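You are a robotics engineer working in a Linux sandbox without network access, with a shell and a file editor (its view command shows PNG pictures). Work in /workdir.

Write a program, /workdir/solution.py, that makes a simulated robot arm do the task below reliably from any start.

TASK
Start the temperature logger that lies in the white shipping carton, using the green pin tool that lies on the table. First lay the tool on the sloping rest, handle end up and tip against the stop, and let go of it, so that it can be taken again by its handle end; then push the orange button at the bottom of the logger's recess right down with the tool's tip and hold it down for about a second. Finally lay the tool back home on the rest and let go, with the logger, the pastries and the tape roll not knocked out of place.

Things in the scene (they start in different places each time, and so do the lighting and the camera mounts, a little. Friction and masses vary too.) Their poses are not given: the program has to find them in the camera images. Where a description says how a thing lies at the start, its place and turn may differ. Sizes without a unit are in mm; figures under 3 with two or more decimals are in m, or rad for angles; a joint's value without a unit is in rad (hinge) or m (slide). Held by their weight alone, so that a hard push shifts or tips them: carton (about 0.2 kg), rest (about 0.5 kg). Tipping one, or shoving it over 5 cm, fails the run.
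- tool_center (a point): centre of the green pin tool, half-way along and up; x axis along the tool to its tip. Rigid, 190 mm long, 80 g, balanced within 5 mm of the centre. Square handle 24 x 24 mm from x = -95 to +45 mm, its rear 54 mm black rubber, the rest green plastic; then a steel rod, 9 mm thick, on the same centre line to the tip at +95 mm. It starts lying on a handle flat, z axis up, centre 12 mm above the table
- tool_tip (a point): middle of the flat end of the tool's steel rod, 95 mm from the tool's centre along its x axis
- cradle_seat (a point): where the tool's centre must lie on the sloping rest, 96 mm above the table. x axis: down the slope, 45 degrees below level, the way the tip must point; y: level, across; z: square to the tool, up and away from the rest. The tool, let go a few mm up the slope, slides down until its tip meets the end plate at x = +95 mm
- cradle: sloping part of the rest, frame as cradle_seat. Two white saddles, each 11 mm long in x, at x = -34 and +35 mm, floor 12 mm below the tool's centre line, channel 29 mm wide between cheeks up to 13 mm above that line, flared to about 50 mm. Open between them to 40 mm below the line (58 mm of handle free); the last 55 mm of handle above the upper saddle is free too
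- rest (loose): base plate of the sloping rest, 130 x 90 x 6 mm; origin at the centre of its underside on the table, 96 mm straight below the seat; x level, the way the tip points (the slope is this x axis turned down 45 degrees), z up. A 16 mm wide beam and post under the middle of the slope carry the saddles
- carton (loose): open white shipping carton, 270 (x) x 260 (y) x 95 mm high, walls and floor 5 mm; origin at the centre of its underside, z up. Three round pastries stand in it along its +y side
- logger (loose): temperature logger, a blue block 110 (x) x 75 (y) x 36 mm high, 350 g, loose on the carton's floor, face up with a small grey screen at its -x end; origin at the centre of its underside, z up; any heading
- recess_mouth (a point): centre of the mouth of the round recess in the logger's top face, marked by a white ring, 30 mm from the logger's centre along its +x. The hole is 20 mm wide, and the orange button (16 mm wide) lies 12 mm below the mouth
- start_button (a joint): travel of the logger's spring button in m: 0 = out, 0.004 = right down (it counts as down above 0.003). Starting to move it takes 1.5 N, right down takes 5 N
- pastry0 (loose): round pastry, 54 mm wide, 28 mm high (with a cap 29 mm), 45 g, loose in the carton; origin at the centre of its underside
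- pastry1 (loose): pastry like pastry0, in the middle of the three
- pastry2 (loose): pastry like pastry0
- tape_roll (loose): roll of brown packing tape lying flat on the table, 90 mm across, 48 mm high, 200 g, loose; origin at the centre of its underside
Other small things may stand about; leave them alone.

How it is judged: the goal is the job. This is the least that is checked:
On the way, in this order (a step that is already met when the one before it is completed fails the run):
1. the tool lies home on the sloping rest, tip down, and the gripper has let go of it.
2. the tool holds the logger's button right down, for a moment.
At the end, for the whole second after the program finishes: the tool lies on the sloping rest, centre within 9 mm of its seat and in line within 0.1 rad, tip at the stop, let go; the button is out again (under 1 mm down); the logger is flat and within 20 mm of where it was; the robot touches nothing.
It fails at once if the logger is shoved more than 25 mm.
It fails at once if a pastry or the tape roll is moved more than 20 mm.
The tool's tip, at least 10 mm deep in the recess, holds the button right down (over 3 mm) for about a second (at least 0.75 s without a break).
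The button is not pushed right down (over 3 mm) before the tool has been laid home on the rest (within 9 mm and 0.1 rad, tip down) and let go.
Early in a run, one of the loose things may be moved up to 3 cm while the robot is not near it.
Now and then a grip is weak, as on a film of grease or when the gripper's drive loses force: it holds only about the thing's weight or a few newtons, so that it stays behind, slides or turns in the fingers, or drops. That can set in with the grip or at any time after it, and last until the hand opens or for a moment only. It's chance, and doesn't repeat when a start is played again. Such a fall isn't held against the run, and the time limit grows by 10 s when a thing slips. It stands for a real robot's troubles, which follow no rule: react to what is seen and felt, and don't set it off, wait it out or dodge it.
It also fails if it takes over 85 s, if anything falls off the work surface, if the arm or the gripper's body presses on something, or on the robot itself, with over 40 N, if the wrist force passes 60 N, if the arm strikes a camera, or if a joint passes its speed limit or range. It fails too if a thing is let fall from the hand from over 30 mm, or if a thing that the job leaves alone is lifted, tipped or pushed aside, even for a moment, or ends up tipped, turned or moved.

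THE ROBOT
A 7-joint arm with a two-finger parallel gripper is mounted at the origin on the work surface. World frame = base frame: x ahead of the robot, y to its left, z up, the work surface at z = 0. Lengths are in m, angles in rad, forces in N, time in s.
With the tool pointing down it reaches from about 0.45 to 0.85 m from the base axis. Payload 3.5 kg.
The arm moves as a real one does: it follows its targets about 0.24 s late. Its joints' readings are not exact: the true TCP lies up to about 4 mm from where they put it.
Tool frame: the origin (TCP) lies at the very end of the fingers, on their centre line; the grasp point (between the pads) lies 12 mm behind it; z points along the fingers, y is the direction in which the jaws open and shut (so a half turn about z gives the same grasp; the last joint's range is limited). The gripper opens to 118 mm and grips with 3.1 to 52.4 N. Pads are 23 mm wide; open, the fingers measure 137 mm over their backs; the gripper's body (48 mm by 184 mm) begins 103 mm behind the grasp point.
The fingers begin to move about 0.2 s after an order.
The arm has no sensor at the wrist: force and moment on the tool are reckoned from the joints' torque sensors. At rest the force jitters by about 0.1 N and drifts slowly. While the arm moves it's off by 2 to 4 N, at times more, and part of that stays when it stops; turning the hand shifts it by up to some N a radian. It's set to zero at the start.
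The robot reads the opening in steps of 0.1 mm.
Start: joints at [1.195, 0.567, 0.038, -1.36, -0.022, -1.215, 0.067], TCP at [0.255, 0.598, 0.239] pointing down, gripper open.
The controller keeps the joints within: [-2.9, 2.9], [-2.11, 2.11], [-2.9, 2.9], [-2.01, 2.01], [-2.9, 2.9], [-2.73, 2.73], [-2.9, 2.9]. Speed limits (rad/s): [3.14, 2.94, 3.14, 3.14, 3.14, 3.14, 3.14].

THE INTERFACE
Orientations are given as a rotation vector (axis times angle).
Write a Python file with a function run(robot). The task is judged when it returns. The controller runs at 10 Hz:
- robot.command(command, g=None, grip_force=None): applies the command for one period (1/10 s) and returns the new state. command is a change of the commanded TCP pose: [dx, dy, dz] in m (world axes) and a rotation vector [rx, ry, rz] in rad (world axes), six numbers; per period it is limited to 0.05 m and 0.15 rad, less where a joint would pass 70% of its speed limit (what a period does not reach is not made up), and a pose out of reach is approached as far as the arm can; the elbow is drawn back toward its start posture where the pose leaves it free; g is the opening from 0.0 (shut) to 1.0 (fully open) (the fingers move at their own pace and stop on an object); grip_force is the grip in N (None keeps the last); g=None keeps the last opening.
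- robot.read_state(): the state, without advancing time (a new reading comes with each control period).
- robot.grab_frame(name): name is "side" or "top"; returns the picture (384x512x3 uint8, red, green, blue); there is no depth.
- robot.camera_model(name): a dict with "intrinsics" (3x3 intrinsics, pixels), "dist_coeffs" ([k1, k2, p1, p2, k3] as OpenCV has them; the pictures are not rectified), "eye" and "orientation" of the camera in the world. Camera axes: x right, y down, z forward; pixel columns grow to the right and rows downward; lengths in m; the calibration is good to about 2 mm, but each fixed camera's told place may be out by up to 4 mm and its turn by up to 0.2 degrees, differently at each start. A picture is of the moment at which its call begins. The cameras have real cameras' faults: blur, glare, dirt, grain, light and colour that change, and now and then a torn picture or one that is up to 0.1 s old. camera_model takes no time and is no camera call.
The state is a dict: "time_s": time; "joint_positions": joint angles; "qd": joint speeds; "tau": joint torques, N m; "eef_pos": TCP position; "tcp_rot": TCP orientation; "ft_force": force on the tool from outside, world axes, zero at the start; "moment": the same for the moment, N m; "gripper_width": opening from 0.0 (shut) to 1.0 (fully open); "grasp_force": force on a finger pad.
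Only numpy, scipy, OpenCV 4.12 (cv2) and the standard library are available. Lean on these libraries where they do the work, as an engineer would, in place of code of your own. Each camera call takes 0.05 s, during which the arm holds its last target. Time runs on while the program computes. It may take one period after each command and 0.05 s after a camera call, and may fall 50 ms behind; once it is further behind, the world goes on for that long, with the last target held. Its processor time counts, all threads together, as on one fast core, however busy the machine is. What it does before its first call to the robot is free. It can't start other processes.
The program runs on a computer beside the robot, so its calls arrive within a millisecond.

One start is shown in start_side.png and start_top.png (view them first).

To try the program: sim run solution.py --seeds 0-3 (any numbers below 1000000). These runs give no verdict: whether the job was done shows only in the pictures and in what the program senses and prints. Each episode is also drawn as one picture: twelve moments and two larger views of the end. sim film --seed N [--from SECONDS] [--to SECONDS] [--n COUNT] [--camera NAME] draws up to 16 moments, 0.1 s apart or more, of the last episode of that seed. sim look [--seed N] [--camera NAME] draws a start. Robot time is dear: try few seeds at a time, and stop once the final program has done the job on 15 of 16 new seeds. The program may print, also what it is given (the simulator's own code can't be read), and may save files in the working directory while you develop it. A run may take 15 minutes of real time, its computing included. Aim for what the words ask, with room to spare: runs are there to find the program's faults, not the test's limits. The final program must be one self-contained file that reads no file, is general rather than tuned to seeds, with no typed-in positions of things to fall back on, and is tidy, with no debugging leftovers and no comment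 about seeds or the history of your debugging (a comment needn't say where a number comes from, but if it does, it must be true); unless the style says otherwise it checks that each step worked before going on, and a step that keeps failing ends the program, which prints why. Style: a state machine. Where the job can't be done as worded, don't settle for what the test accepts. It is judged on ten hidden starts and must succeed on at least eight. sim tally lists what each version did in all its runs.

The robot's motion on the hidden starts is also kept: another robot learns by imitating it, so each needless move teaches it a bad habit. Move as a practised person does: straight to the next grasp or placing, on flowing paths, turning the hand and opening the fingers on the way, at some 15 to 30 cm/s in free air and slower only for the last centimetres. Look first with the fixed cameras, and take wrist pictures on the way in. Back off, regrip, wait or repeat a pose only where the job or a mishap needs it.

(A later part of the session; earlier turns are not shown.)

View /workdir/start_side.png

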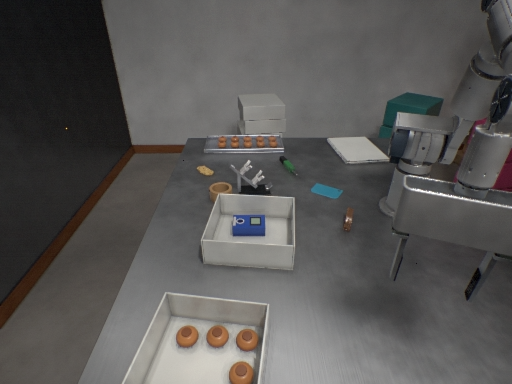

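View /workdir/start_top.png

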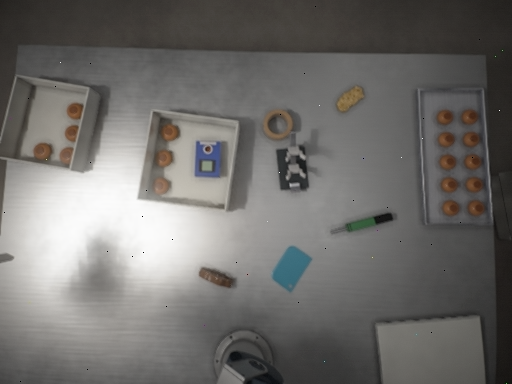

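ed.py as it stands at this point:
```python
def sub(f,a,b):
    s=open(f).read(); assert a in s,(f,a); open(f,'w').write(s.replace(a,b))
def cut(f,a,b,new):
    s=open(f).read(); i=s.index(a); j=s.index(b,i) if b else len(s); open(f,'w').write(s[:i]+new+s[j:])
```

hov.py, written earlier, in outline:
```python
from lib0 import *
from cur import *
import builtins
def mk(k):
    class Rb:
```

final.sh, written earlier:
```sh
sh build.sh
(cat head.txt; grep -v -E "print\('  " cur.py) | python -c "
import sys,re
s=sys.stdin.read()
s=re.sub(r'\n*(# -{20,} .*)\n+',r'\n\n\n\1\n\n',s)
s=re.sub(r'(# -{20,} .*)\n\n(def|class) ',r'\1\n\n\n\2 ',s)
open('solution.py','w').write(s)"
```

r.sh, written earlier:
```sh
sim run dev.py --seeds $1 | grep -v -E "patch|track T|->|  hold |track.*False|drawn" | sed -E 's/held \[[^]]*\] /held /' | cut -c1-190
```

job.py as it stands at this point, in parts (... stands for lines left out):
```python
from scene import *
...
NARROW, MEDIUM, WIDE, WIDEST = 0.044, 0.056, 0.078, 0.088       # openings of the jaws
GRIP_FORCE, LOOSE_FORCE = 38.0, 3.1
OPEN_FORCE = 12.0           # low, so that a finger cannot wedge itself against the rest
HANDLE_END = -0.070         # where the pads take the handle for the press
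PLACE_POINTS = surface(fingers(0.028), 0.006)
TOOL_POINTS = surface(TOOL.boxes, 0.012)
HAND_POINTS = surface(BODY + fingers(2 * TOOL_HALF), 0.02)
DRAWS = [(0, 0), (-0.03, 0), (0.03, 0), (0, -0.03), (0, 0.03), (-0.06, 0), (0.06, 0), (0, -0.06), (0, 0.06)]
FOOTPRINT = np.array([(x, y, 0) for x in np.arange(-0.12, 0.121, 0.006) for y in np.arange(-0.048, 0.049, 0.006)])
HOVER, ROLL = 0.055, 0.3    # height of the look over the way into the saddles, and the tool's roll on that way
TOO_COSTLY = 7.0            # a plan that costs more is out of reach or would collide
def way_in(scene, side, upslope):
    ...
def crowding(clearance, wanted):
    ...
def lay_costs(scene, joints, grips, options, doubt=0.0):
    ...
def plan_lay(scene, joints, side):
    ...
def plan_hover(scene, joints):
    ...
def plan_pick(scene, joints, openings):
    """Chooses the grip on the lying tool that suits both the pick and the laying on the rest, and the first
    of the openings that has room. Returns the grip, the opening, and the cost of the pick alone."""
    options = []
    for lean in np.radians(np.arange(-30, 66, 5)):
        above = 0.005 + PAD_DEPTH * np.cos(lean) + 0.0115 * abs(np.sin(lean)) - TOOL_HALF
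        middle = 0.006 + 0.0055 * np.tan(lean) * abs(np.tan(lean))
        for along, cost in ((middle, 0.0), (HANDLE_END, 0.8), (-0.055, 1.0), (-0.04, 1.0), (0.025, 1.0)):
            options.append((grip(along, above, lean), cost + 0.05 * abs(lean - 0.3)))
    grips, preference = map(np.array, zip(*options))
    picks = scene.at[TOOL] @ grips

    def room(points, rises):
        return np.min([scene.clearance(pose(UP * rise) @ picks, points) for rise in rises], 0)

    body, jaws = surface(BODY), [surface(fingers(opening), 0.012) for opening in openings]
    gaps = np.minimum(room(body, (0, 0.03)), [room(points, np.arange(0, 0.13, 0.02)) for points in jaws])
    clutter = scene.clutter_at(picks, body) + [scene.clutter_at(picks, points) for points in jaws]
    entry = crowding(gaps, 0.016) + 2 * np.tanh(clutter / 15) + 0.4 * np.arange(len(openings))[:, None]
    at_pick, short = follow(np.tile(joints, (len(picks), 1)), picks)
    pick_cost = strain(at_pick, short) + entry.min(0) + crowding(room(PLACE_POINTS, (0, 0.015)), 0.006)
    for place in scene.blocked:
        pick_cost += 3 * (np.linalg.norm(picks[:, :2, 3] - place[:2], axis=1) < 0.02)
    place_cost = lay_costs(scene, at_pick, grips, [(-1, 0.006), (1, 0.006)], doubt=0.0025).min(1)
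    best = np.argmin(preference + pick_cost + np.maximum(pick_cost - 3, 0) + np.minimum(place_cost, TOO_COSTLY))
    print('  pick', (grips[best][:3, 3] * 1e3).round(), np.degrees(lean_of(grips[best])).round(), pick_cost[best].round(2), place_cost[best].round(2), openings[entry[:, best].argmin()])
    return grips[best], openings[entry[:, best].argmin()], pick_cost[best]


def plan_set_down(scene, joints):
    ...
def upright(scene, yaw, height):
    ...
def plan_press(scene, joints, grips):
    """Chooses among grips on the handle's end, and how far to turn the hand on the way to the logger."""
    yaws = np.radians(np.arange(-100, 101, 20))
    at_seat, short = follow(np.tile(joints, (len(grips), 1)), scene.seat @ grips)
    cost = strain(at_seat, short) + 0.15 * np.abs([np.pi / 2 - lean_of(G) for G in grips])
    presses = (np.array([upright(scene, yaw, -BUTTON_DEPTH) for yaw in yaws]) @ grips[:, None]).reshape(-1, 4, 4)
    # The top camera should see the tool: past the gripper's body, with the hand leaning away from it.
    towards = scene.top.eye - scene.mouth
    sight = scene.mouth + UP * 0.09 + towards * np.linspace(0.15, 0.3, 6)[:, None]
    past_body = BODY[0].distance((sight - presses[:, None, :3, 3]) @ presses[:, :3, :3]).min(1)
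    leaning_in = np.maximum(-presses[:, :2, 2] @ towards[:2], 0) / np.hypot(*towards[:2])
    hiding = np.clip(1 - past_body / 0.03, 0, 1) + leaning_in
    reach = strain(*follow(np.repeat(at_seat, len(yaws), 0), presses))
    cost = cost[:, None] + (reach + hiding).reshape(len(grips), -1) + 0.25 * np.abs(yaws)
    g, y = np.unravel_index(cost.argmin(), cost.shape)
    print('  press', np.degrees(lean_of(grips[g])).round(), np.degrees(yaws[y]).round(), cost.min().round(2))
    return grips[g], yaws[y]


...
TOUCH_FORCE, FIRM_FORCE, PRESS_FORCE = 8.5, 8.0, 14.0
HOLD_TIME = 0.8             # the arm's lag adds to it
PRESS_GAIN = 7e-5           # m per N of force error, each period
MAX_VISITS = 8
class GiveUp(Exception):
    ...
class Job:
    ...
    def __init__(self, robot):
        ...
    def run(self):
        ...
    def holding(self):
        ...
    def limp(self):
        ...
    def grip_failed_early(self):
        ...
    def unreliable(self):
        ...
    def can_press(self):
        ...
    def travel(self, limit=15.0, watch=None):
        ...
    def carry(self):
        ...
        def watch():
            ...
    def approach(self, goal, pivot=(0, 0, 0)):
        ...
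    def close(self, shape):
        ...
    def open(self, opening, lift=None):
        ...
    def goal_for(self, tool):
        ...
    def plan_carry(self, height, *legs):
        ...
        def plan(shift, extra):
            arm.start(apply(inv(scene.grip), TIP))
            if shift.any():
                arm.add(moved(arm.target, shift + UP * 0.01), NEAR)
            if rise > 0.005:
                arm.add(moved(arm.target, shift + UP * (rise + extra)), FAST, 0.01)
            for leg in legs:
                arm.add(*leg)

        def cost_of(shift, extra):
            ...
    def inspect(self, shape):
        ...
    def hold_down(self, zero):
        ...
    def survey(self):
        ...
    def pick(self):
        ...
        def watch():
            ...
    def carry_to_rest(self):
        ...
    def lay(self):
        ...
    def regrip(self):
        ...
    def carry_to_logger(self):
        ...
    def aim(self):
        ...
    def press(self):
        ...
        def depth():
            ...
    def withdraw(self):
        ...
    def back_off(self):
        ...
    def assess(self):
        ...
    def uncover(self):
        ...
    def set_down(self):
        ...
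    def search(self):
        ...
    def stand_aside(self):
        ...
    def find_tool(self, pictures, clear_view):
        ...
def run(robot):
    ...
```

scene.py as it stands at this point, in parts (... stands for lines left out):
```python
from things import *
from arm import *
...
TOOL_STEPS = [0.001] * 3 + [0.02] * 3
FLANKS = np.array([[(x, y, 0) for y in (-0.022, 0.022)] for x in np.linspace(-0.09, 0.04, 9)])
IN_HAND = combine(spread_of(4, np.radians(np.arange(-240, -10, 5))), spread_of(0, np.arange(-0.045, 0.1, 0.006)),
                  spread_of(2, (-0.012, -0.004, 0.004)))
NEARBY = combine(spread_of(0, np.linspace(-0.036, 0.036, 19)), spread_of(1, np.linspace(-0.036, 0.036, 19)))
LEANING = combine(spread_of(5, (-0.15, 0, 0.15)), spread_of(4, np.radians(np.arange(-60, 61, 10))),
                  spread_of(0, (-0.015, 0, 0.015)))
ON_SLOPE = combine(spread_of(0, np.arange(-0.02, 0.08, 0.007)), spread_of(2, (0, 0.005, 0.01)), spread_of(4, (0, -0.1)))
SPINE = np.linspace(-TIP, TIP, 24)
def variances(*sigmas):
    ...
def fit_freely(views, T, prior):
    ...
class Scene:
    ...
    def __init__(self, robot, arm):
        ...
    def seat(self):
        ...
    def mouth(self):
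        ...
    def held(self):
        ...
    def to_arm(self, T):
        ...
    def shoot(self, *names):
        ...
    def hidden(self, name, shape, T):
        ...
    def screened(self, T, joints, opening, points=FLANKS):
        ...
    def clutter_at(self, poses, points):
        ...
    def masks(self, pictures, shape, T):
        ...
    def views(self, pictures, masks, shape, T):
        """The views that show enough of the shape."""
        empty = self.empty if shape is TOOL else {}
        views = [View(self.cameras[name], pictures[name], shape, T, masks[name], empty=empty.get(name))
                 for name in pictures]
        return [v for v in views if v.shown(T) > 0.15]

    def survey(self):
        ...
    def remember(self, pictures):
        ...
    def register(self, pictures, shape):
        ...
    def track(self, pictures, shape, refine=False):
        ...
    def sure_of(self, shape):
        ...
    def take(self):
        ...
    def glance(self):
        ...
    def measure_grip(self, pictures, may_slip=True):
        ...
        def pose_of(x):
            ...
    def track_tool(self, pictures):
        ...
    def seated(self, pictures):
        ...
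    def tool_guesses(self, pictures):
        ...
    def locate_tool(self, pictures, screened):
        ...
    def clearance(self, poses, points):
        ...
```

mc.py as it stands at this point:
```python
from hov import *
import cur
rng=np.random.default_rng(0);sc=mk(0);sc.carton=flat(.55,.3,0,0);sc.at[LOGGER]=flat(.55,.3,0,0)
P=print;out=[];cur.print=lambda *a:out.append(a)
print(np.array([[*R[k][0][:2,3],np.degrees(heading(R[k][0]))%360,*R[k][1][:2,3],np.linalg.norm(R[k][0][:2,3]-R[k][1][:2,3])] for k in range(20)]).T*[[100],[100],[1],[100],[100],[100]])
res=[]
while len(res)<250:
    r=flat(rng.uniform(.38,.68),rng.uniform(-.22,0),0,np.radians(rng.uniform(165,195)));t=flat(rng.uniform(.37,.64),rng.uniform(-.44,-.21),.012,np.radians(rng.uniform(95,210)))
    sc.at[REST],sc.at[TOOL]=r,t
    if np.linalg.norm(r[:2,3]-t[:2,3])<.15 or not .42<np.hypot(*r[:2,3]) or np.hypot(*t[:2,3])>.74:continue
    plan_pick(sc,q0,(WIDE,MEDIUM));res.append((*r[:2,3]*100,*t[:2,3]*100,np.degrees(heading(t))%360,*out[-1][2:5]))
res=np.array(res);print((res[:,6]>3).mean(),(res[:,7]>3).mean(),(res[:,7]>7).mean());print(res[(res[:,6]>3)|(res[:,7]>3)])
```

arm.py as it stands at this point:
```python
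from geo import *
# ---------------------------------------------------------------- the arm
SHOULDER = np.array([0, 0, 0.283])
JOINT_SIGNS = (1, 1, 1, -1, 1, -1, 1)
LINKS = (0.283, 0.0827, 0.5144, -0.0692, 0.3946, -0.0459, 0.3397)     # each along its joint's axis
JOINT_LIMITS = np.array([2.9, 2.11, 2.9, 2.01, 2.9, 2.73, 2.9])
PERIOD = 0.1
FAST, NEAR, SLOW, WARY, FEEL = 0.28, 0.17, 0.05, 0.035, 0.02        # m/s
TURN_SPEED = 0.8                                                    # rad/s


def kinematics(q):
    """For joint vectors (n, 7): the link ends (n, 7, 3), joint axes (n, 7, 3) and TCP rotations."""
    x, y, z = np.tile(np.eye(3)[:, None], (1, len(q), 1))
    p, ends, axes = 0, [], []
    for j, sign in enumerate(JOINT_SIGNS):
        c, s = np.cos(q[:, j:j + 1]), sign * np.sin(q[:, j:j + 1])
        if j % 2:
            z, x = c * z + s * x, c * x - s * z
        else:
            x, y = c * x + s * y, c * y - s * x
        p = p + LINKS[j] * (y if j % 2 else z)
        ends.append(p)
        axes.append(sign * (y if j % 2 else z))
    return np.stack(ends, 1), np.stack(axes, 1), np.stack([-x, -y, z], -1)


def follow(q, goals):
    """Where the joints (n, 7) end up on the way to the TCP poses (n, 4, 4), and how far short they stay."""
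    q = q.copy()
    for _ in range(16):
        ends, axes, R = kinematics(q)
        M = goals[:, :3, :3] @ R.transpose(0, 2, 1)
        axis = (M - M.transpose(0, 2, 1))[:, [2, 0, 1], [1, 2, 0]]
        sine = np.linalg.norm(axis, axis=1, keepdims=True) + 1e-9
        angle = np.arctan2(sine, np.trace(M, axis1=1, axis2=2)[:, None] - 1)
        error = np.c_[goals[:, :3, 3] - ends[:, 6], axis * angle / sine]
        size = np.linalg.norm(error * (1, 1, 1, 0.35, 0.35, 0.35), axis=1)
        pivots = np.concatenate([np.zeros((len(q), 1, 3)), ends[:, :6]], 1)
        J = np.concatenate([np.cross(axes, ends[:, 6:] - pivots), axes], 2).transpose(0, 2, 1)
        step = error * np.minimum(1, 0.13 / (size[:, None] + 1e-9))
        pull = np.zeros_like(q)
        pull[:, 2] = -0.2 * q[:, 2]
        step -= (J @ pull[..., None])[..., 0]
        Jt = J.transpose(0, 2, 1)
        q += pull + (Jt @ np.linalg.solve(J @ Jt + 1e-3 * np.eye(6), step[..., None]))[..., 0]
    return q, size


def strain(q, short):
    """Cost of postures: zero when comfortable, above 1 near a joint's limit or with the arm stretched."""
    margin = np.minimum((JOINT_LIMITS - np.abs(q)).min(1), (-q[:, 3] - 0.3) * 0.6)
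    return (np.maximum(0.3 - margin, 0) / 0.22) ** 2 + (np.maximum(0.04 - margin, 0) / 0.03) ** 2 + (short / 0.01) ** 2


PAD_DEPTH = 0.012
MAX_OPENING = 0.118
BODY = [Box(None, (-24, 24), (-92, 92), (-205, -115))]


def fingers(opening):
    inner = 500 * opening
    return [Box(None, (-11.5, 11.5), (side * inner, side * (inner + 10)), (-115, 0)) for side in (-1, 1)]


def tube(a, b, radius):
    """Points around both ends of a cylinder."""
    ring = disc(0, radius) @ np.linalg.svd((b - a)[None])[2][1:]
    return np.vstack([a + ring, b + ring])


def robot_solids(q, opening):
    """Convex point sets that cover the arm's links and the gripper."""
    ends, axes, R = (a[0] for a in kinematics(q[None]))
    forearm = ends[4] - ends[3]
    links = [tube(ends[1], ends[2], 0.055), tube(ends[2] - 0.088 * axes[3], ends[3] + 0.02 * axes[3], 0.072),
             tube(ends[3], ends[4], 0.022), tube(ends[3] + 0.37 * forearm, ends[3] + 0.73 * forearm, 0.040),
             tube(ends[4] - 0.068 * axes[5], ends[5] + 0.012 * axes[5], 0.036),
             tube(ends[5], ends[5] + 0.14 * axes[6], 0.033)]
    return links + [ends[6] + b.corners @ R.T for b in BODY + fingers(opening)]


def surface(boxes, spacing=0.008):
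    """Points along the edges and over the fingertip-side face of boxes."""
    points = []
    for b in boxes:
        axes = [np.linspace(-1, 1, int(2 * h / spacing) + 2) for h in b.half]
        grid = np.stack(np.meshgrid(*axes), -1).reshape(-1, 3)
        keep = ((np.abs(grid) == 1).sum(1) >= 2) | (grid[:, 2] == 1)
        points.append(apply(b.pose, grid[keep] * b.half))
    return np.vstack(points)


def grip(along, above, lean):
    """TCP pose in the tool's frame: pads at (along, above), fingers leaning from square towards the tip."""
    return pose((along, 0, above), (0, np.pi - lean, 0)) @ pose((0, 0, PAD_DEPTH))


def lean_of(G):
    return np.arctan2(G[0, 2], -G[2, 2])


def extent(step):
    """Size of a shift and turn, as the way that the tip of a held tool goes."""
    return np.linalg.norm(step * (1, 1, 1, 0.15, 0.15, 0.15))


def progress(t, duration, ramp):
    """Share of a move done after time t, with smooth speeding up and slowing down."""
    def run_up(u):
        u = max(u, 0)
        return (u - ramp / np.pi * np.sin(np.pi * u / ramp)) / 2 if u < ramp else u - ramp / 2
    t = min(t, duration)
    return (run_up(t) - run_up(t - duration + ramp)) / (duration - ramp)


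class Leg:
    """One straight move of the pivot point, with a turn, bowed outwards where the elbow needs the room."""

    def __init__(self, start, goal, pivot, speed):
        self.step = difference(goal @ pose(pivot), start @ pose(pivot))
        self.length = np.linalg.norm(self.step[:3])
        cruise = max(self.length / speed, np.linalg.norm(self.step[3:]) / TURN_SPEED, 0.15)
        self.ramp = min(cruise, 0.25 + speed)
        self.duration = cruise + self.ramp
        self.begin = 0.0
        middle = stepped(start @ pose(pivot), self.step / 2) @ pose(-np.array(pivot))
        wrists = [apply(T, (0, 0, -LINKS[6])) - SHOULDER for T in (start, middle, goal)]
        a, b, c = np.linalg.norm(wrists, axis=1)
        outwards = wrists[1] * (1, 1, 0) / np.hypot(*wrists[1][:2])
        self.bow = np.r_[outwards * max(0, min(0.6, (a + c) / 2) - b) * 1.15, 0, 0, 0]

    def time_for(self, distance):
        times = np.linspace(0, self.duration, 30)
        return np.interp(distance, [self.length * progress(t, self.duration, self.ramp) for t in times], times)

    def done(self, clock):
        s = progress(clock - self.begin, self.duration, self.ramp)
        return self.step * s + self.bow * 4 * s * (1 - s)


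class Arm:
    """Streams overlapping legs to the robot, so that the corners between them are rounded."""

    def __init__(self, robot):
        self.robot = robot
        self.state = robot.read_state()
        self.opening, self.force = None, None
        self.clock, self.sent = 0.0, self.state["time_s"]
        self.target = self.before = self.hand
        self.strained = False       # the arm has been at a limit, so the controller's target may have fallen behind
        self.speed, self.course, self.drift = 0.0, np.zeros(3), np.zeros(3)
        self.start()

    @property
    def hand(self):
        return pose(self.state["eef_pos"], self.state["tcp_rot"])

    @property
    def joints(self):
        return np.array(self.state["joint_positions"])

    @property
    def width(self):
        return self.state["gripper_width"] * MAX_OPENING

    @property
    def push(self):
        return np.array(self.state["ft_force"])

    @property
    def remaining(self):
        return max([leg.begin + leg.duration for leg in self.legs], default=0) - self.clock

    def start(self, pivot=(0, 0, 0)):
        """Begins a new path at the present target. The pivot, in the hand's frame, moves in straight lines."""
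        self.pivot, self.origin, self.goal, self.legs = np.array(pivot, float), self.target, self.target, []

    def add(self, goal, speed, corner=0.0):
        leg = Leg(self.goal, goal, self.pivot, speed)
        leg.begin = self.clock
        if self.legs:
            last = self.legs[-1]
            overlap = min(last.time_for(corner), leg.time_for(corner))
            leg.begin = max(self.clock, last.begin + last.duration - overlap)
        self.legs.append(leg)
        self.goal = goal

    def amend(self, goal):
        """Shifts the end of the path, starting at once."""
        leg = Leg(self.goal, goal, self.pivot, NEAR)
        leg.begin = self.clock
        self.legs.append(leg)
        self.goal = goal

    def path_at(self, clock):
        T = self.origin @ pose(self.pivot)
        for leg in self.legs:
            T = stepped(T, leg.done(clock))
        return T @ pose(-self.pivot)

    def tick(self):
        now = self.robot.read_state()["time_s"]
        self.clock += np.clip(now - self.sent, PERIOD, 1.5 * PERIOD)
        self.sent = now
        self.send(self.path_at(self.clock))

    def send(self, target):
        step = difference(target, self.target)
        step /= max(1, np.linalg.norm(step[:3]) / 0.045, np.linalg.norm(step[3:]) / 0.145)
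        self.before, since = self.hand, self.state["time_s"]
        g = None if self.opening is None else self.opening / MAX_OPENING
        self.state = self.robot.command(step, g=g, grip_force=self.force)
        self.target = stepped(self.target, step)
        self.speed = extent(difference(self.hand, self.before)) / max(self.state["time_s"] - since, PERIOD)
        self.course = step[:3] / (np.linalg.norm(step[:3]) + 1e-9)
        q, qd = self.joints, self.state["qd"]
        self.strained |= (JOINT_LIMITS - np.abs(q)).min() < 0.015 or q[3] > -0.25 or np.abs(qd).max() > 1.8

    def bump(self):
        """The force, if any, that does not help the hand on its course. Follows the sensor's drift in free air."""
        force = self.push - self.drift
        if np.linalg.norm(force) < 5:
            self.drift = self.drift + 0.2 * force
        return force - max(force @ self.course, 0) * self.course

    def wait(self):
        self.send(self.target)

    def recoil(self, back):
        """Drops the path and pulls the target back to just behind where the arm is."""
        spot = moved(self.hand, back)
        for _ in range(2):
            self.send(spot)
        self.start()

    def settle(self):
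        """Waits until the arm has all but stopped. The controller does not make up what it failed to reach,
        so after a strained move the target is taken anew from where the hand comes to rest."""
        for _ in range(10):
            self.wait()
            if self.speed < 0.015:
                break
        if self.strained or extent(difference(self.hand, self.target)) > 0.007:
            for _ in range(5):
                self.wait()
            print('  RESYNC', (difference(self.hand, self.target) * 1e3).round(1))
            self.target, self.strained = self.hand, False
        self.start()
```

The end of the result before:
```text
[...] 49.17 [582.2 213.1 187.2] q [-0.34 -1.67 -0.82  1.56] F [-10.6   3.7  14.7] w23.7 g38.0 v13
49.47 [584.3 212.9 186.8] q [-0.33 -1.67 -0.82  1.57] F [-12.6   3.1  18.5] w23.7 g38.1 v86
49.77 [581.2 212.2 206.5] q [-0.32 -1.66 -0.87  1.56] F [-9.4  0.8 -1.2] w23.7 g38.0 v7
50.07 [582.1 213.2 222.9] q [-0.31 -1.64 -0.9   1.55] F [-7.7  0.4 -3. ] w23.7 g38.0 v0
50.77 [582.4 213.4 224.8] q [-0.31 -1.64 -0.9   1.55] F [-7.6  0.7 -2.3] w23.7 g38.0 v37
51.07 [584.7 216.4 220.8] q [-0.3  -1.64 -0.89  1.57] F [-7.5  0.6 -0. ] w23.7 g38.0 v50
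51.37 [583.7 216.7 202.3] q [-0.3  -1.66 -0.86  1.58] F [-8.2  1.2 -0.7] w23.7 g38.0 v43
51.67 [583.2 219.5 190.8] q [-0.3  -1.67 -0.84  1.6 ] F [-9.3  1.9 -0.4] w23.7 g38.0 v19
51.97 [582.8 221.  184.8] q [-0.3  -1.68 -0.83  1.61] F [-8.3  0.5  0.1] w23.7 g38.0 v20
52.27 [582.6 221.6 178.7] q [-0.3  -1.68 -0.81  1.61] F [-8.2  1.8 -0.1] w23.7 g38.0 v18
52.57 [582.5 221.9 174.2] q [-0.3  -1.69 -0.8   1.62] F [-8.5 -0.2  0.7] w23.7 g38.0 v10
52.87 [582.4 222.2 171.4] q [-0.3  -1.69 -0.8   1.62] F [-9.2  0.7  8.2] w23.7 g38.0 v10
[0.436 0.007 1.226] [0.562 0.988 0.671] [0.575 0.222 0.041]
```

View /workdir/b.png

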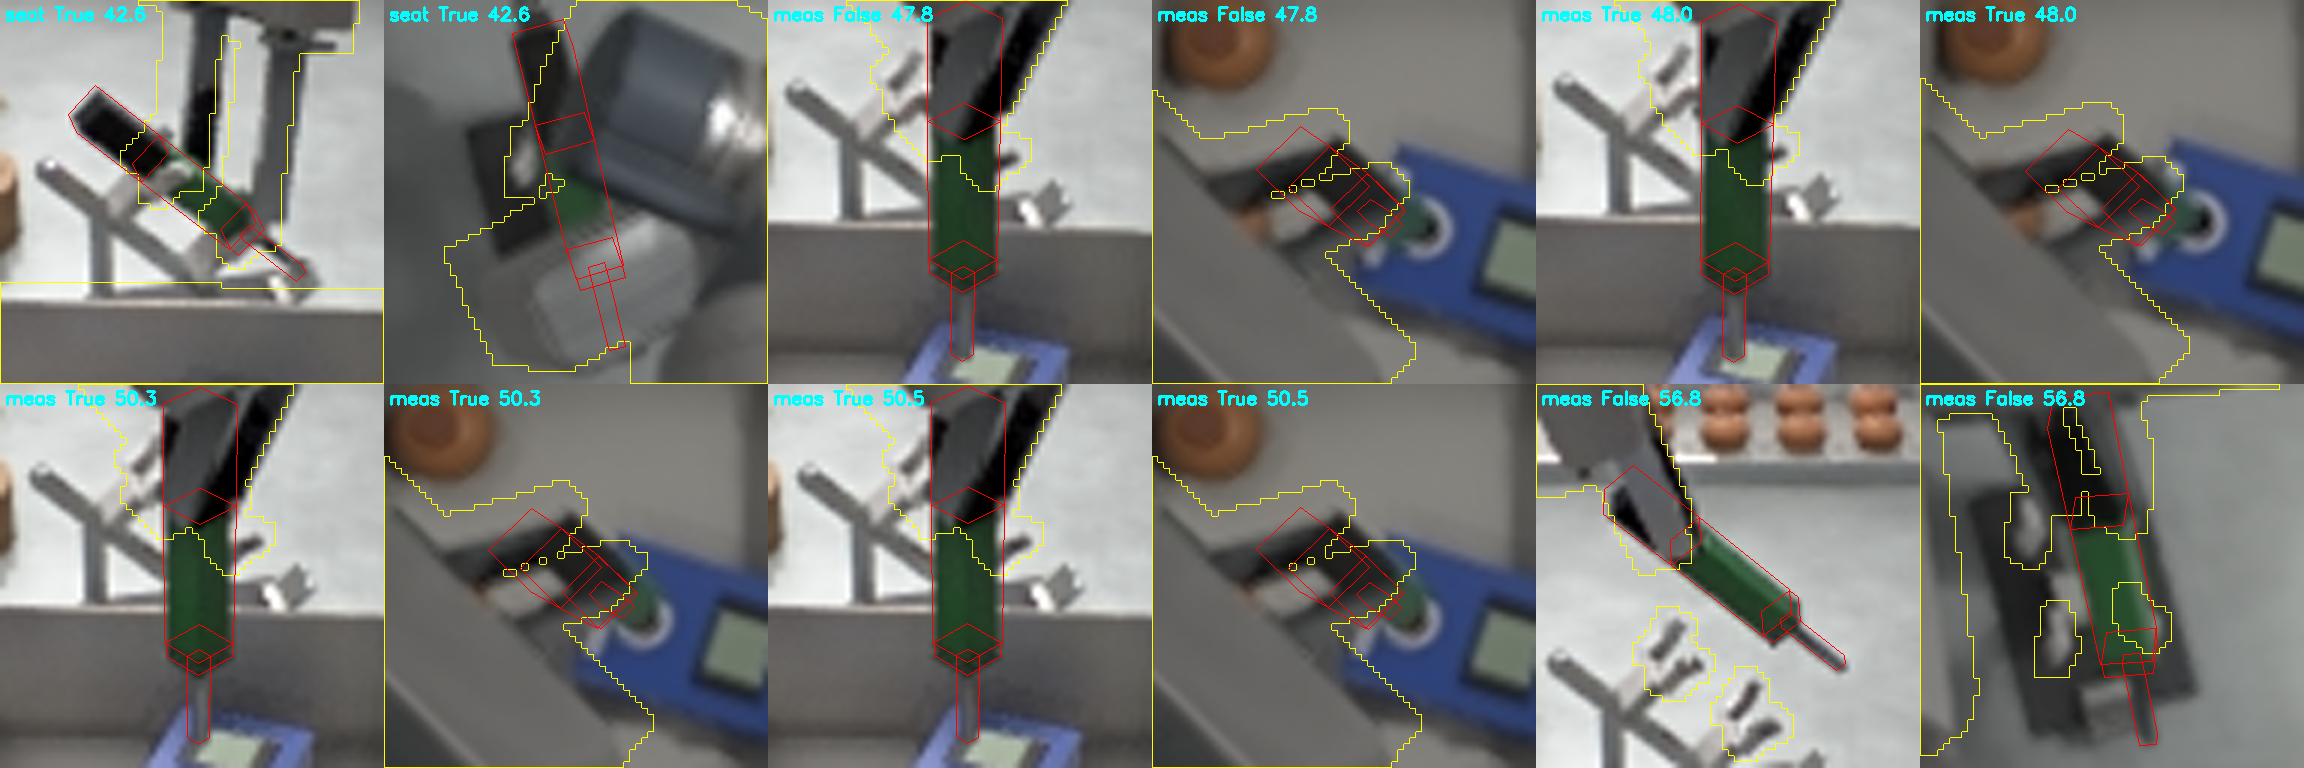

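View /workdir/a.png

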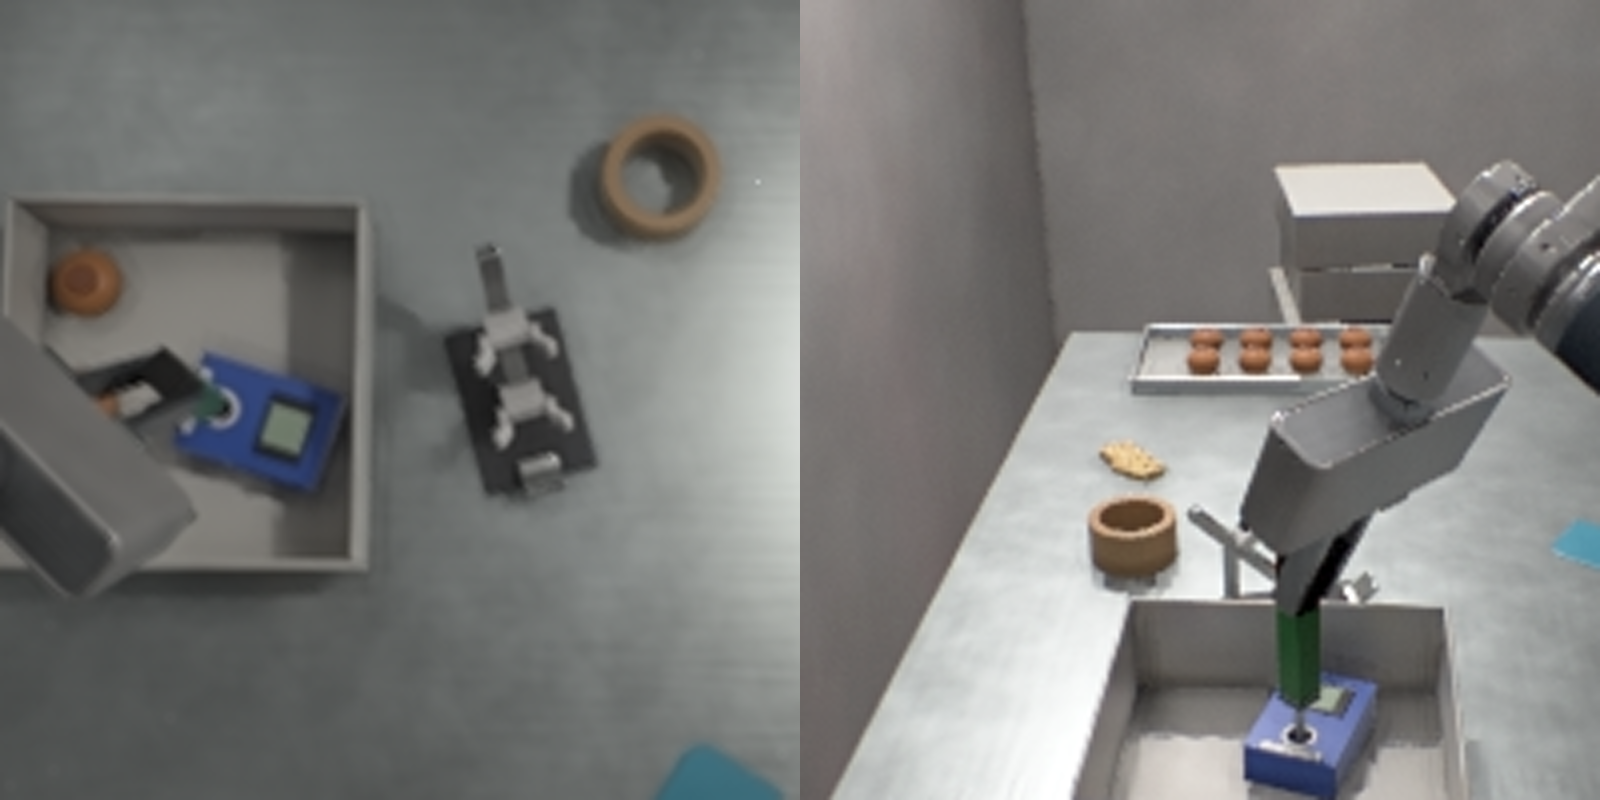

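```bash
cd /workdir; export OPENBLAS_NUM_THREADS=1; python - <<'E'
from ed import *
sub('job.py',"doubt=0.0025","doubt=0.006")
sub('job.py',"""                arm.add(moved(arm.target, shift + UP * 0.01), NEAR)
""","""                arm.add(moved(arm.target, UP * 0.01), NEAR)
                arm.add(moved(arm.target, shift + UP * 0.015), NEAR, 0.002)
""")
sub('job.py',"np.arange(-100, 101, 20)","np.arange(-120, 121, 20)")
sub('job.py',"""    # The top camera should see the tool: past the gripper's body, with the hand leaning away from it.
""","""    # The top camera should see the tool: past the gripper's body, between the fingers, the hand leaning away.
""")
sub('job.py',"""    leaning_in = np.maximum(-presses[:, :2, 2] @ towards[:2], 0) / np.hypot(*towards[:2])
    hiding = np.clip(1 - past_body / 0.03, 0, 1) + leaning_in
""","""    jaws, leaning = (towards[:2] @ presses[:, :2, 1:3]).T / np.hypot(*towards[:2])
    hiding = np.clip(1 - past_body / 0.03, 0, 1) + 0.6 * jaws ** 2 + np.maximum(-leaning, 0)
""")
sub('scene.py',"v.shown(T) > 0.15]","v.shown(T) > 0.06]")
E
sh final.sh; python ev.py 62423 11867 46302 55671 62556 9348 86834 44492 17206| grep " 1 "; sed -i 's/^import cur$/import cur\nsc0=None/; s/sc.at\[LOGGER\]=flat(.55,.3,0,0)$/&;sc.clutter=np.zeros((384,512),bool)/' mc.py; python - <<'E'
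s=open('mc.py').read().replace("*out[-1][2:5]))","*out[-1][2:5],out[-1][1][0]))").replace("print(res[(res[:,6]>3)|(res[:,7]>3)])","print('middle',(res[:,8]>-30).mean(),np.unique(res[(res[:,8]>-30)&(res[:,7]<7),5],return_counts=True));print(res[(res[:,6]>3)|(res[:,7]>3)])")
exec(s)
E
cat > hov4.py <<'E'
from hov import *
for k in range(20):
    sc=mk(k);sc.clutter=np.zeros((384,512),bool);print(k,end='');G,_,_=plan_pick(sc,q0,(WIDE,));q1,_=follow(q0[None],(sc.at[TOOL]@G)[None])
    q2,_=follow(q1,(way_in(sc,1,.005)[0]@G)[None])
    plan_press(sc,q2[0],np.array([grip(HANDLE_END,0,l) for l in np.radians(np.arange(40,91,5))]))
E
python hov4.py | paste - -
```

```text
62423 1 L9 top0.61 s1 | L9 top0.52 s0 | L11 top0.35 s1 | L11 top0.34 s1 | L13 top0.56 s2 | L37 top-0.48 s0 | L37 top-0.43 s1 | L38 top0.37 s30 | L39 top0.48 s3 | L40 top0.81 s2 | A48 top0.81 s1 | A48 top0.71 s6 | ** [ 2.8 -8.   4.4] | A50 top0.78 s2 | A50 top0.77 s1 | ** [  0.9   0.8 -12.2] | L57 top0.81 s0 | L57 top0.83 s0
11867 1 L9 top0.65 s3 | A17 top0.65 s4 | ** [  2.1  -1.  -15.6] | L24 top0.85 s5
46302 1 L10 top0.73 s3 | A17 top0.78 s8 | ** [  1.6  -0.3 -14.5] | L23 top0.78 s6
55671 1 L9 top0.78 s5 | A17 top0.31 s4 | ** [  1.8  -1.9 -16.7] | L23 top0.91 s8
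62556 1 L10 top0.57 s1 | A18 top0.61 s6 | ** [  2.6  -1.5 -16.8] | L24 top0.82 s4
9348 1 L9 top0.74 s2 | A17 top0.52 s0 | A18 top0.53 s1 | ** [  2.7 -25.1  21.4] | A19 top0.55 s9 | ** [  1.2  -0.5 -21.1] | L27 top0.92 s1 | L27 top0.92 s1 | L43 top0.89 s1
86834 1 L10 top0.42 s11 | A19 top0.78 s11 | ** [  1.8  -1.  -14.9] | L26 top0.76 s5 | L26 top0.81 s2
44492 1 L9 top0.66 s5 | A17 top0.15 s4 | ** [  1.6   0.7 -11.9] | L23 top0.8 s9
17206 1 L11 top0.89 s6 | A18 top0.69 s10 | ** [  1.1   1.1 -15.2] | L24 top0.91 s2
[[ 62.3  56.9  52.2  61.7  55.1  48.8  48.8  54.7  51.4  47.4  55.   38.4  57.2  50.   45.1  53.3  56.9  50.3  47.1  63.1]
 [-23.4 -32.4 -22.5 -27.8 -34.1 -39.8 -24.  -30.2 -26.3 -37.7 -26.4 -40.1 -39.5 -41.  -27.7 -33.7 -23.4 -28.2 -42.8 -24.3]
 [204.3  98.9 169.2 169.1 187.7 185.  186.1 205.7 123.  133.4 171.4 158.2 185.9 157.2 195.4 163.5 148.2 105.2 143.8 202.9]
 [ 44.8  41.9  60.9  55.9  58.   48.1  48.4  39.3  66.3  61.2  46.   54.6  64.3  54.1  40.8  62.1  66.3  50.2  40.2  50.1]
 [-16.4  -8.5  -8.1  -9.1  -1.   -5.5  -5.  -16.5  -8.6  -2.2 -16.6  -3.7 -17.1  -9.7 -14.1  -0.8 -15.7  -5.6 -21.4 -13.6]
 [ 18.9  28.2  16.8  19.6  33.2  34.3  19.   20.6  23.1  38.   13.3  39.9  23.4  31.6  14.3  34.   12.2  22.6  22.5  16.8]]
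0.0 0.064 0.056
middle 0.312 (array([10., 15., 20., 25.]), array([ 3, 20, 38,  3]))
[[ 42.5  -0.6  59.2 -33.  121.7  15.    0.  211.2  10. ]
 [ 43.3 -13.5  56.6 -42.  140.4  15.    0.  195.9  10. ]
 [ 42.1 -15.1  61.3 -36.1 122.5  15.    0.   89.8  10. ]
 [ 45.   -5.5  56.6 -42.1 135.6  15.    0.  160.4  10. ]
 [ 46.4  -5.9  61.3 -33.7 141.8  15.    0.  145.7  10. ]
 [ 45.4  -5.   59.8 -40.9 181.   15.    0.  133.6  10. ]
 [ 43.2  -3.9  62.4 -29.5 120.9  15.    0.  209.2  10. ]
 [ 46.   -1.3  57.8 -43.5 122.2  15.    0.  121.7  10. ]
 [ 48.2  -3.9  62.6 -36.8 182.   15.    0.  132.4  10. ]
 [ 43.1 -11.1  59.5 -33.2 158.8  15.    0.  179.5  10. ]
 [ 47.8  -9.2  63.9 -29.  148.1  15.    0.  121.3  10. ]
 [ 43.   -4.4  62.6 -35.6 144.2  15.    0.  209.9  10. ]
 [ 46.9  -6.   61.9 -26.4 139.6  25.    0.5   4.8 -65. ]
 [ 47.1  -1.9  61.2 -40.5 129.   15.    0.  118.7  10. ]
 [ 41.6 -13.7  54.6 -36.3 123.6  30.    0.6   5.3 -64. ]
 [ 48.1  -1.3  60.5 -41.7  99.5  15.    0.  158.3  10. ]]
0  pick [-63.   0.  -0.] 35.0 0.19 0.47 0.078	  press 80.0 -100.0 0.51
1  pick [-62.   0.   0.] 40.0 0.26 1.01 0.078	  press 90.0 20.0 0.36
2  pick [-66.   0.  -3.] 20.0 0.0 0.0 0.078	  press 75.0 -100.0 0.56
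3  pick [-66.   0.  -3.] 20.0 0.09 0.77 0.078	  press 75.0 -100.0 0.54
4  pick [-64.   0.  -1.] 30.0 0.0 0.04 0.078	  press 80.0 -100.0 0.47
5  pick [-62.   0.   1.] 45.0 0.28 0.19 0.078	  press 80.0 -80.0 0.4
6  pick [-61.   0.   2.] 50.0 0.0 0.0 0.078	  press 80.0 -100.0 0.49
7  pick [-60.   0.   2.] 55.0 0.17 0.16 0.078	  press 70.0 -80.0 0.4
8  pick [11.  0. -3.] 20.0 0.0 0.65 0.078	  press 60.0 -100.0 0.53
9  pick [-65.   0.  -2.] 25.0 0.0 0.0 0.078	  press 75.0 -120.0 0.64
10  pick [-63.   0.  -0.] 35.0 0.14 0.17 0.078	  press 80.0 -120.0 0.57
11  pick [-62.   0.   0.] 40.0 0.0 0.0 0.078	  press 80.0 -120.0 0.57
12  pick [10.  0. -4.] 15.0 0.0 0.06 0.078	  press 60.0 -100.0 0.54
13  pick [-65.   0.  -2.] 25.0 0.04 0.39 0.078	  press 70.0 -100.0 0.52
14  pick [-60.   0.   3.] 60.0 0.0 0.0 0.078	  press 70.0 -100.0 0.55
15  pick [-66.   0.  -3.] 20.0 0.0 0.0 0.078	  press 75.0 -120.0 0.6
16  pick [-66.   0.  -3.] 20.0 0.0 0.0 0.078	  press 60.0 -120.0 0.61
17  pick [-62.   0.   1.] 45.0 0.0 0.0 0.078	  press 80.0 -120.0 0.56
18  pick [-63.   0.  -0.] 35.0 1.37 1.13 0.078	  press 85.0 -100.0 0.45
19  pick [-64.   0.  -1.] 30.0 0.1 0.36 0.078	  press 85.0 -80.0 0.4
```

```bash
cd /workdir; export OPENBLAS_NUM_THREADS=1; sed -i 's/^TURN_SPEED = 0.8 /TURN_SPEED = 1.0 /' arm.py; sh final.sh; sh r.sh 110,115-118
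```

```text
seed 110: ran (28.7 s, 1.9 s of it while the program computed)
  peaks (forces smoothed over 0.04 s; joint_speed as a share of its limit): {'wrist_N': 27.67, 'joint_speed': 0.41}
  printed:
    id 62423 []
      0.0 s  survey
      0.2 s  pick
      pick [-64.   0.  -1.] 30.0 0.0 0.0 0.078
      track R ['side'] [-13.5 -20.2] -0.009 True
      held [-0.8 -0.8 -0.4 -1.2  0.  -0.  -0.3  0.4  0.1] [1.8 0.8 3.6] [(0.41, 0.71)] surp 0.1 dice 0.9 0.9
      6.1 s  carry_to_rest
      hover 1 [-0.15 -0.25] 0.0 [0.44, 0.01]
      held [-1.   0.2  4.  -1.2 -0.1  0.6 -0.4  1.3 -1.3] [0.6 0.5 0.9] [(0.27, 0.75), (0.77, 0.5)] surp 5.2 dice 0.83 0.84
      8.7 s  lay
      seated [ 0.2  0.5  1.8 -0.6 10.  -3.1] [(0.61, 0.25), (0.8, 0.22)] 0.87 0.73
     10.9 s  regrip
      press 80.0 -120.0 0.58
     12.7 s  carry_to_logger
     16.8 s  aim
      held [ -6.2   0.6   1.2  -2.8  -0.   -2.3  -0.5 -12.8   2.1] [0.4 0.8 1.3] [(0.76, 0.58), (0.82, 0.67)] surp 17.6 dice 0.78 0.89
      held [-0.3 -0.3 -0.1 -0.5 -0.   1.  -0.5 -9.2 -1.4] [0.4 0.7 1. ] [(0.68, 0.59), (0.86, 0.67)] surp 0.6 dice 0.87 0.87
     17.2 s  press
      contact [  0.3  -0.2 -14.8] 11.7 [-0.1  1.7 -0.6 -0.1 -1.3  1.8]
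      held the button for 0.8 s, last with 11 N
     20.7 s  carry_to_rest
      hover -1 [0. 0.] 0.0 [0.0, 0.0]
      held [ 0.6 -2.   2.3 -0.3  0.   0.8 -0.6 -3.8  0.3] [0.8 0.6 1. ] [(0.36, 0.61), (0.48, 0.46)] surp 3.5 dice 0.87 0.87
     24.3 s  lay
     26.3 s  withdraw
      seated [-3.7 -1.   3.  -3.4 -0.3 -6.3] [(0.21, 0.45), (0.95, 0.72)] 0.86 0.81
    Done: the button has been held down and the tool is home.
seed 115: ran (36.95 s, 2.3 s of it while the program computed)
  peaks (forces smoothed over 0.04 s; joint_speed as a share of its limit): {'wrist_N': 28.99, 'joint_speed': 0.48}
  printed:
    id 36793 []
      0.0 s  survey
      0.2 s  pick
      pick [10.  0. -4.] 15.0 0.0 218.51 0.078
      track R ['top'] [ -7.3 -15.5] 0.005 True
      pick [10.  0. -4.] 15.0 0.0 212.75 0.078
      held [-0.4 -0.3 -0.   0.1 -0.  -0.  -0.1 -0.6 -0. ] [1.8 2.6 3.8] [(0.87, 0.47)] surp 0.0 dice 0.79 0.76
      6.9 s  carry_to_rest
      hover 1 [-0.3  -0.25] 0.0 [267.23, 206.75]
      6.9 s  set_down
      spot [-0.09  0.03  0.5 ] 0.56
      9.9 s  back_off
     10.8 s  assess
     11.1 s  search
      seated [  3.2  -0.3  -0.8   0.2 -19.6   3.1] [(-0.08, 0.41), (0.52, 0.07)] 0.0 0.24
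     11.3 s  pick
      pick [-60.   0.   3.] 60.0 0.09 0.01 0.044
      held [-0.4  0.8  0.3 -1.5 -0.1 -0.  -0.   0.1 -0.2] [0.9 0.5 3.8] [(0.66, 0.27), (0.81, 0.78)] surp 0.4 dice 0.94 0.93
     16.0 s  carry_to_rest
      hover 1 [-0.15  0.  ] 0.0 [0.13, 0.01]
      held [ 0.5 -3.1 -2.1 -0.2  0.   0.1  0.6  8.   0. ] [0.7 0.6 1.2] [(0.83, 0.75), (0.71, 0.41)] surp 4.7 dice 0.92 0.93
     18.8 s  lay
      seated [ 2.4 -0.1  1.2 -1.1  2.7 -4.5] [(0.88, 0.33)] 0.75 0.73
     21.1 s  regrip
      press 80.0 -100.0 0.48
     22.4 s  carry_to_logger
     26.1 s  aim
      held [-1.2  0.8  0.3 -1.8  0.1  1.9  1.5 16.2  3.3] [0.5 1.1 1.3] [(0.85, 0.77), (0.66, 0.61)] surp 12.3 dice 0.7 0.7
     26.2 s  press
      contact [  0.4  -0.2 -13.5] 9.9 [-0.7  1.3  1.2  0.3  0.7  0.8 -0.2  1.2]
      held the button for 0.8 s, last with 18 N
     29.4 s  carry_to_rest
      hover -1 [0.3 0. ] 0.0 [0.0, 0.0]
      held [ 0.7 -0.  -0.9 -1.3  0.  -3.8  0.9 -6.6  0.5] [1.  0.7 1.1] [(0.9, 0.62), (0.72, 0.43)] surp 10.8 dice 0.91 0.91
     32.5 s  lay
     34.6 s  withdraw
      seated [ 2.9  0.3 -0.1 -0.8 -5.  -1.6] [(0.77, 0.51)] 0.86 0.85
    Done: the button has been held down and the tool is home.
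seed 116: ran (30.12 s, 2.02 s of it while the program computed)
  peaks (forces smoothed over 0.04 s; joint_speed as a share of its limit): {'wrist_N': 29.73, 'joint_speed': 0.45}
  printed:
    id 91587 []
      0.0 s  survey
      0.2 s  pick
      pick [-65.   0.  -2.] 25.0 0.0 0.0 0.078
      pick [-65.   0.  -2.] 25.0 0.0 0.0 0.078
      held [ 0.4  0.9  0.5 -1.3 -0.   0.   0.2  0.8  0. ] [2.2 1.2 3.6] [(0.57, 0.51)] surp 0.2 dice 0.85 0.85
      6.6 s  carry_to_rest
      hover 1 [-0.15 -0.25] 0.0 [3.34, 0.0]
      held [-0.3  1.2  1.1 -0.2  0.  -4.4 -0.1 77.  -3.1] [0.8 0.5 1.1] [(0.74, 0.71), (0.78, 0.47)] surp 93.7 dice 0.81 0.88
      the tool has shifted in the fingers
      held [-0.3 -0.   0.1 -0.1  0.  -0.5  0.2  2.   1.2] [0.5 0.4 0.9] [(0.77, 0.73), (0.79, 0.48)] surp 0.2 dice 0.88 0.87
      9.3 s  carry_to_rest
      hover 1 [ 0.   -0.25] 0.0 [0.97, 0.0]
      held [-0.2  0.2 -0.6 -0.6 -0.1 -0.5  0.9 -1.1  0.3] [0.6 0.4 0.8] [(0.86, 0.73), (0.77, 0.4)] surp 5.2 dice 0.86 0.86
     10.5 s  lay
      seated [ 1.1  0.4  2.   1.1  8.6 16.5] [(0.91, 0.21), (0.85, 0.33)] 0.79 0.76
     12.6 s  regrip
      press 80.0 -120.0 0.58
     14.4 s  carry_to_logger
     18.5 s  aim
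      held [-2.4  0.5  0.7  0.5  0.  -1.4 -0.1  2.4  0.1] [0.4 0.7 1. ] [(0.76, 0.69), (0.71, 0.66)] surp 4.0 dice 0.71 0.78
     18.6 s  press
      contact [  0.3  -0.5 -16. ] 13.2 [0.8 0.9 1.5 1.1 0.6 0.8 0.3]
      held the button for 0.8 s, last with 14 N
     22.0 s  carry_to_rest
      hover -1 [0.15 0.  ] 0.0 [0.0, 0.0]
      held [-0.1 -0.8  0.7 -1.1  0.  -0.4 -0.1  8.8  0.1] [0.5 0.6 1. ] [(0.8, 0.62), (0.74, 0.45)] surp 4.4 dice 0.9 0.91
     25.6 s  lay
     27.6 s  withdraw
      seated [ 1.2 -1.   0.6  0.4 26.  12.8] [(0.89, 0.42), (0.8, 0.81)] 0.85 0.82
    Done: the button has been held down and the tool is home.
seed 117: ran (38.59 s, 2.29 s of it while the program computed)
  peaks (forces smoothed over 0.04 s; joint_speed as a share of its limit): {'wrist_N': 24.06, 'joint_speed': 0.4}
  printed:
    id 60519 []
      0.0 s  survey
      0.2 s  pick
      pick [10.  0. -4.] 15.0 0.0 173.58 0.078
      track R ['side'] [ -2.6 -15.8] 0.017 True
      held [ 0.   1.4 -0.7 -1.1 -0.  -0.1 -0.1  1.1 -0.2] [1.3 1.  3.6] [(0.69, 0.73)] surp 0.3 dice 0.82 0.88
      6.8 s  carry_to_rest
      hover 1 [-0.3  -0.25] 0.0 [242.63, 163.65]
      6.8 s  set_down
      spot [-0.06  0.    0.5 ] 0.43
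      9.9 s  back_off
     10.8 s  assess
     11.1 s  search
      seated [-2.9 -0.9  0.2 -0.5 22.   0.3] [(0.24, 0.41), (-0.18, 0.82)] 0.0 0.01
     11.3 s  pick
      pick [-60.   0.   2.] 55.0 0.01 0.03 0.044
      held [-1.3  1.3 -0.9 -2.4 -0.2 -0.4  0.1 -3.1  2.1] [0.7 0.4 3.7] [(0.62, 0.68), (0.77, 0.76)] surp 3.4 dice 0.92 0.94
     15.9 s  carry_to_rest
      hover 1 [-0.15  0.  ] 0.0 [0.3, 0.04]
      held [ 1.6 -1.3 -2.4 -1.4  0.   2.3  1.1  9.   0.5] [0.6 0.7 1.1] [(0.68, 0.71), (0.84, 0.41)] surp 5.5 dice 0.85 0.9
     19.3 s  lay
      seated [ 0.2 -0.5  1.4 -0.1  2.2  1.5] [(0.85, 0.19)] 0.81 0.86
     21.6 s  regrip
      press 70.0 -120.0 0.65
     22.8 s  carry_to_logger
     26.9 s  aim
      held [-4.6  0.3  0.7  0.1 -0.1 -2.1 -1.9 -4.3  1.1] [0.5 0.8 1.1] [(0.71, 0.67), (0.69, 0.58)] surp 8.7 dice 0.75 0.77
     27.0 s  press
      contact [  0.1  -0.5 -17.9] 12.1 [-1.6  0.2 -1.3 -0.6 -1.5 -1.7 -1.3]
      held the button for 0.8 s, last with 10 N
     30.6 s  carry_to_rest
      hover -1 [0. 0.] 0.0 [0.0, 0.0]
      held [  1.3  -2.1   0.7  -3.8  -0.   -0.1  -0.2 -21.2   0.1] [0.8 0.5 1.1] [(0.76, 0.61), (0.83, 0.52)] surp 13.8 dice 0.91 0.92
     34.2 s  lay
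     36.2 s  withdraw
      seated [-0.6 -1.5  1.4 -0.7 -1.   7.2] [(0.57, 0.39), (0.9, 0.67)] 0.9 0.82
    Done: the button has been held down and the tool is home.
seed 118: ran (27.98 s, 1.68 s of it while the program computed)
  peaks (forces smoothed over 0.04 s; joint_speed as a share of its limit): {'wrist_N': 26.88, 'joint_speed': 0.43}
  printed:
    id 58495 []
      0.0 s  survey
      0.2 s  pick
      pick [-63.   0.  -0.] 35.0 0.0 0.0 0.078
      pick [-63.   0.  -0.] 35.0 0.0 0.0 0.078
      held [-0.  -0.1 -0.8  0.5 -0.  -0.1  0.2  5.  -0.4] [1.7 1.6 3.7] [(0.8, 0.69)] surp 0.4 dice 0.87 0.86
      6.4 s  carry_to_rest
      hover -1 [ 0.   -0.25] 0.0 [0.0, 0.0]
      held [-0.  -1.8 -0.2 -2.5 -0.1  2.6  0.5  6.1  0.2] [0.6 0.5 1.1] [(0.69, 0.7), (0.78, 0.48)] surp 6.7 dice 0.92 0.93
      8.7 s  lay
      seated [-0.5 -0.7  1.  -0.  20.8 -0.5] [(0.85, 0.35), (0.85, 0.45)] 0.9 0.84
     10.9 s  regrip
      press 75.0 -120.0 0.57
     12.6 s  carry_to_logger
     16.6 s  aim
      held [ -0.9   0.6   0.1  -2.   -0.   -0.3   0.6 -12.3  -1.6] [0.5 0.8 1.2] [(0.8, 0.46), (0.73, 0.62)] surp 2.8 dice 0.71 0.73
     16.7 s  press
      contact [  0.1  -0.1 -15.5] 9.3 [ 0.1  0.4 -0.6  1.   0.3 -0.3  0.4]
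      held the button for 0.8 s, last with 20 N
     20.2 s  carry_to_rest
      hover -1 [0.3 0. ] 0.0 [0.0, 0.0]
      held [-0.3  1.1  0.7 -0.8 -0.1 -0.1  0.7  0.3  0.6] [0.5 0.5 0.8] [(0.69, 0.66), (0.7, 0.45)] surp 0.9 dice 0.79 0.82
     23.7 s  lay
     25.7 s  withdraw
      seated [  1.8  -0.3   0.8  -2.5   4.6 -13. ] [(0.9, 0.6)] 0.85 0.8
    Done: the button has been held down and the tool is home.
5 run
```

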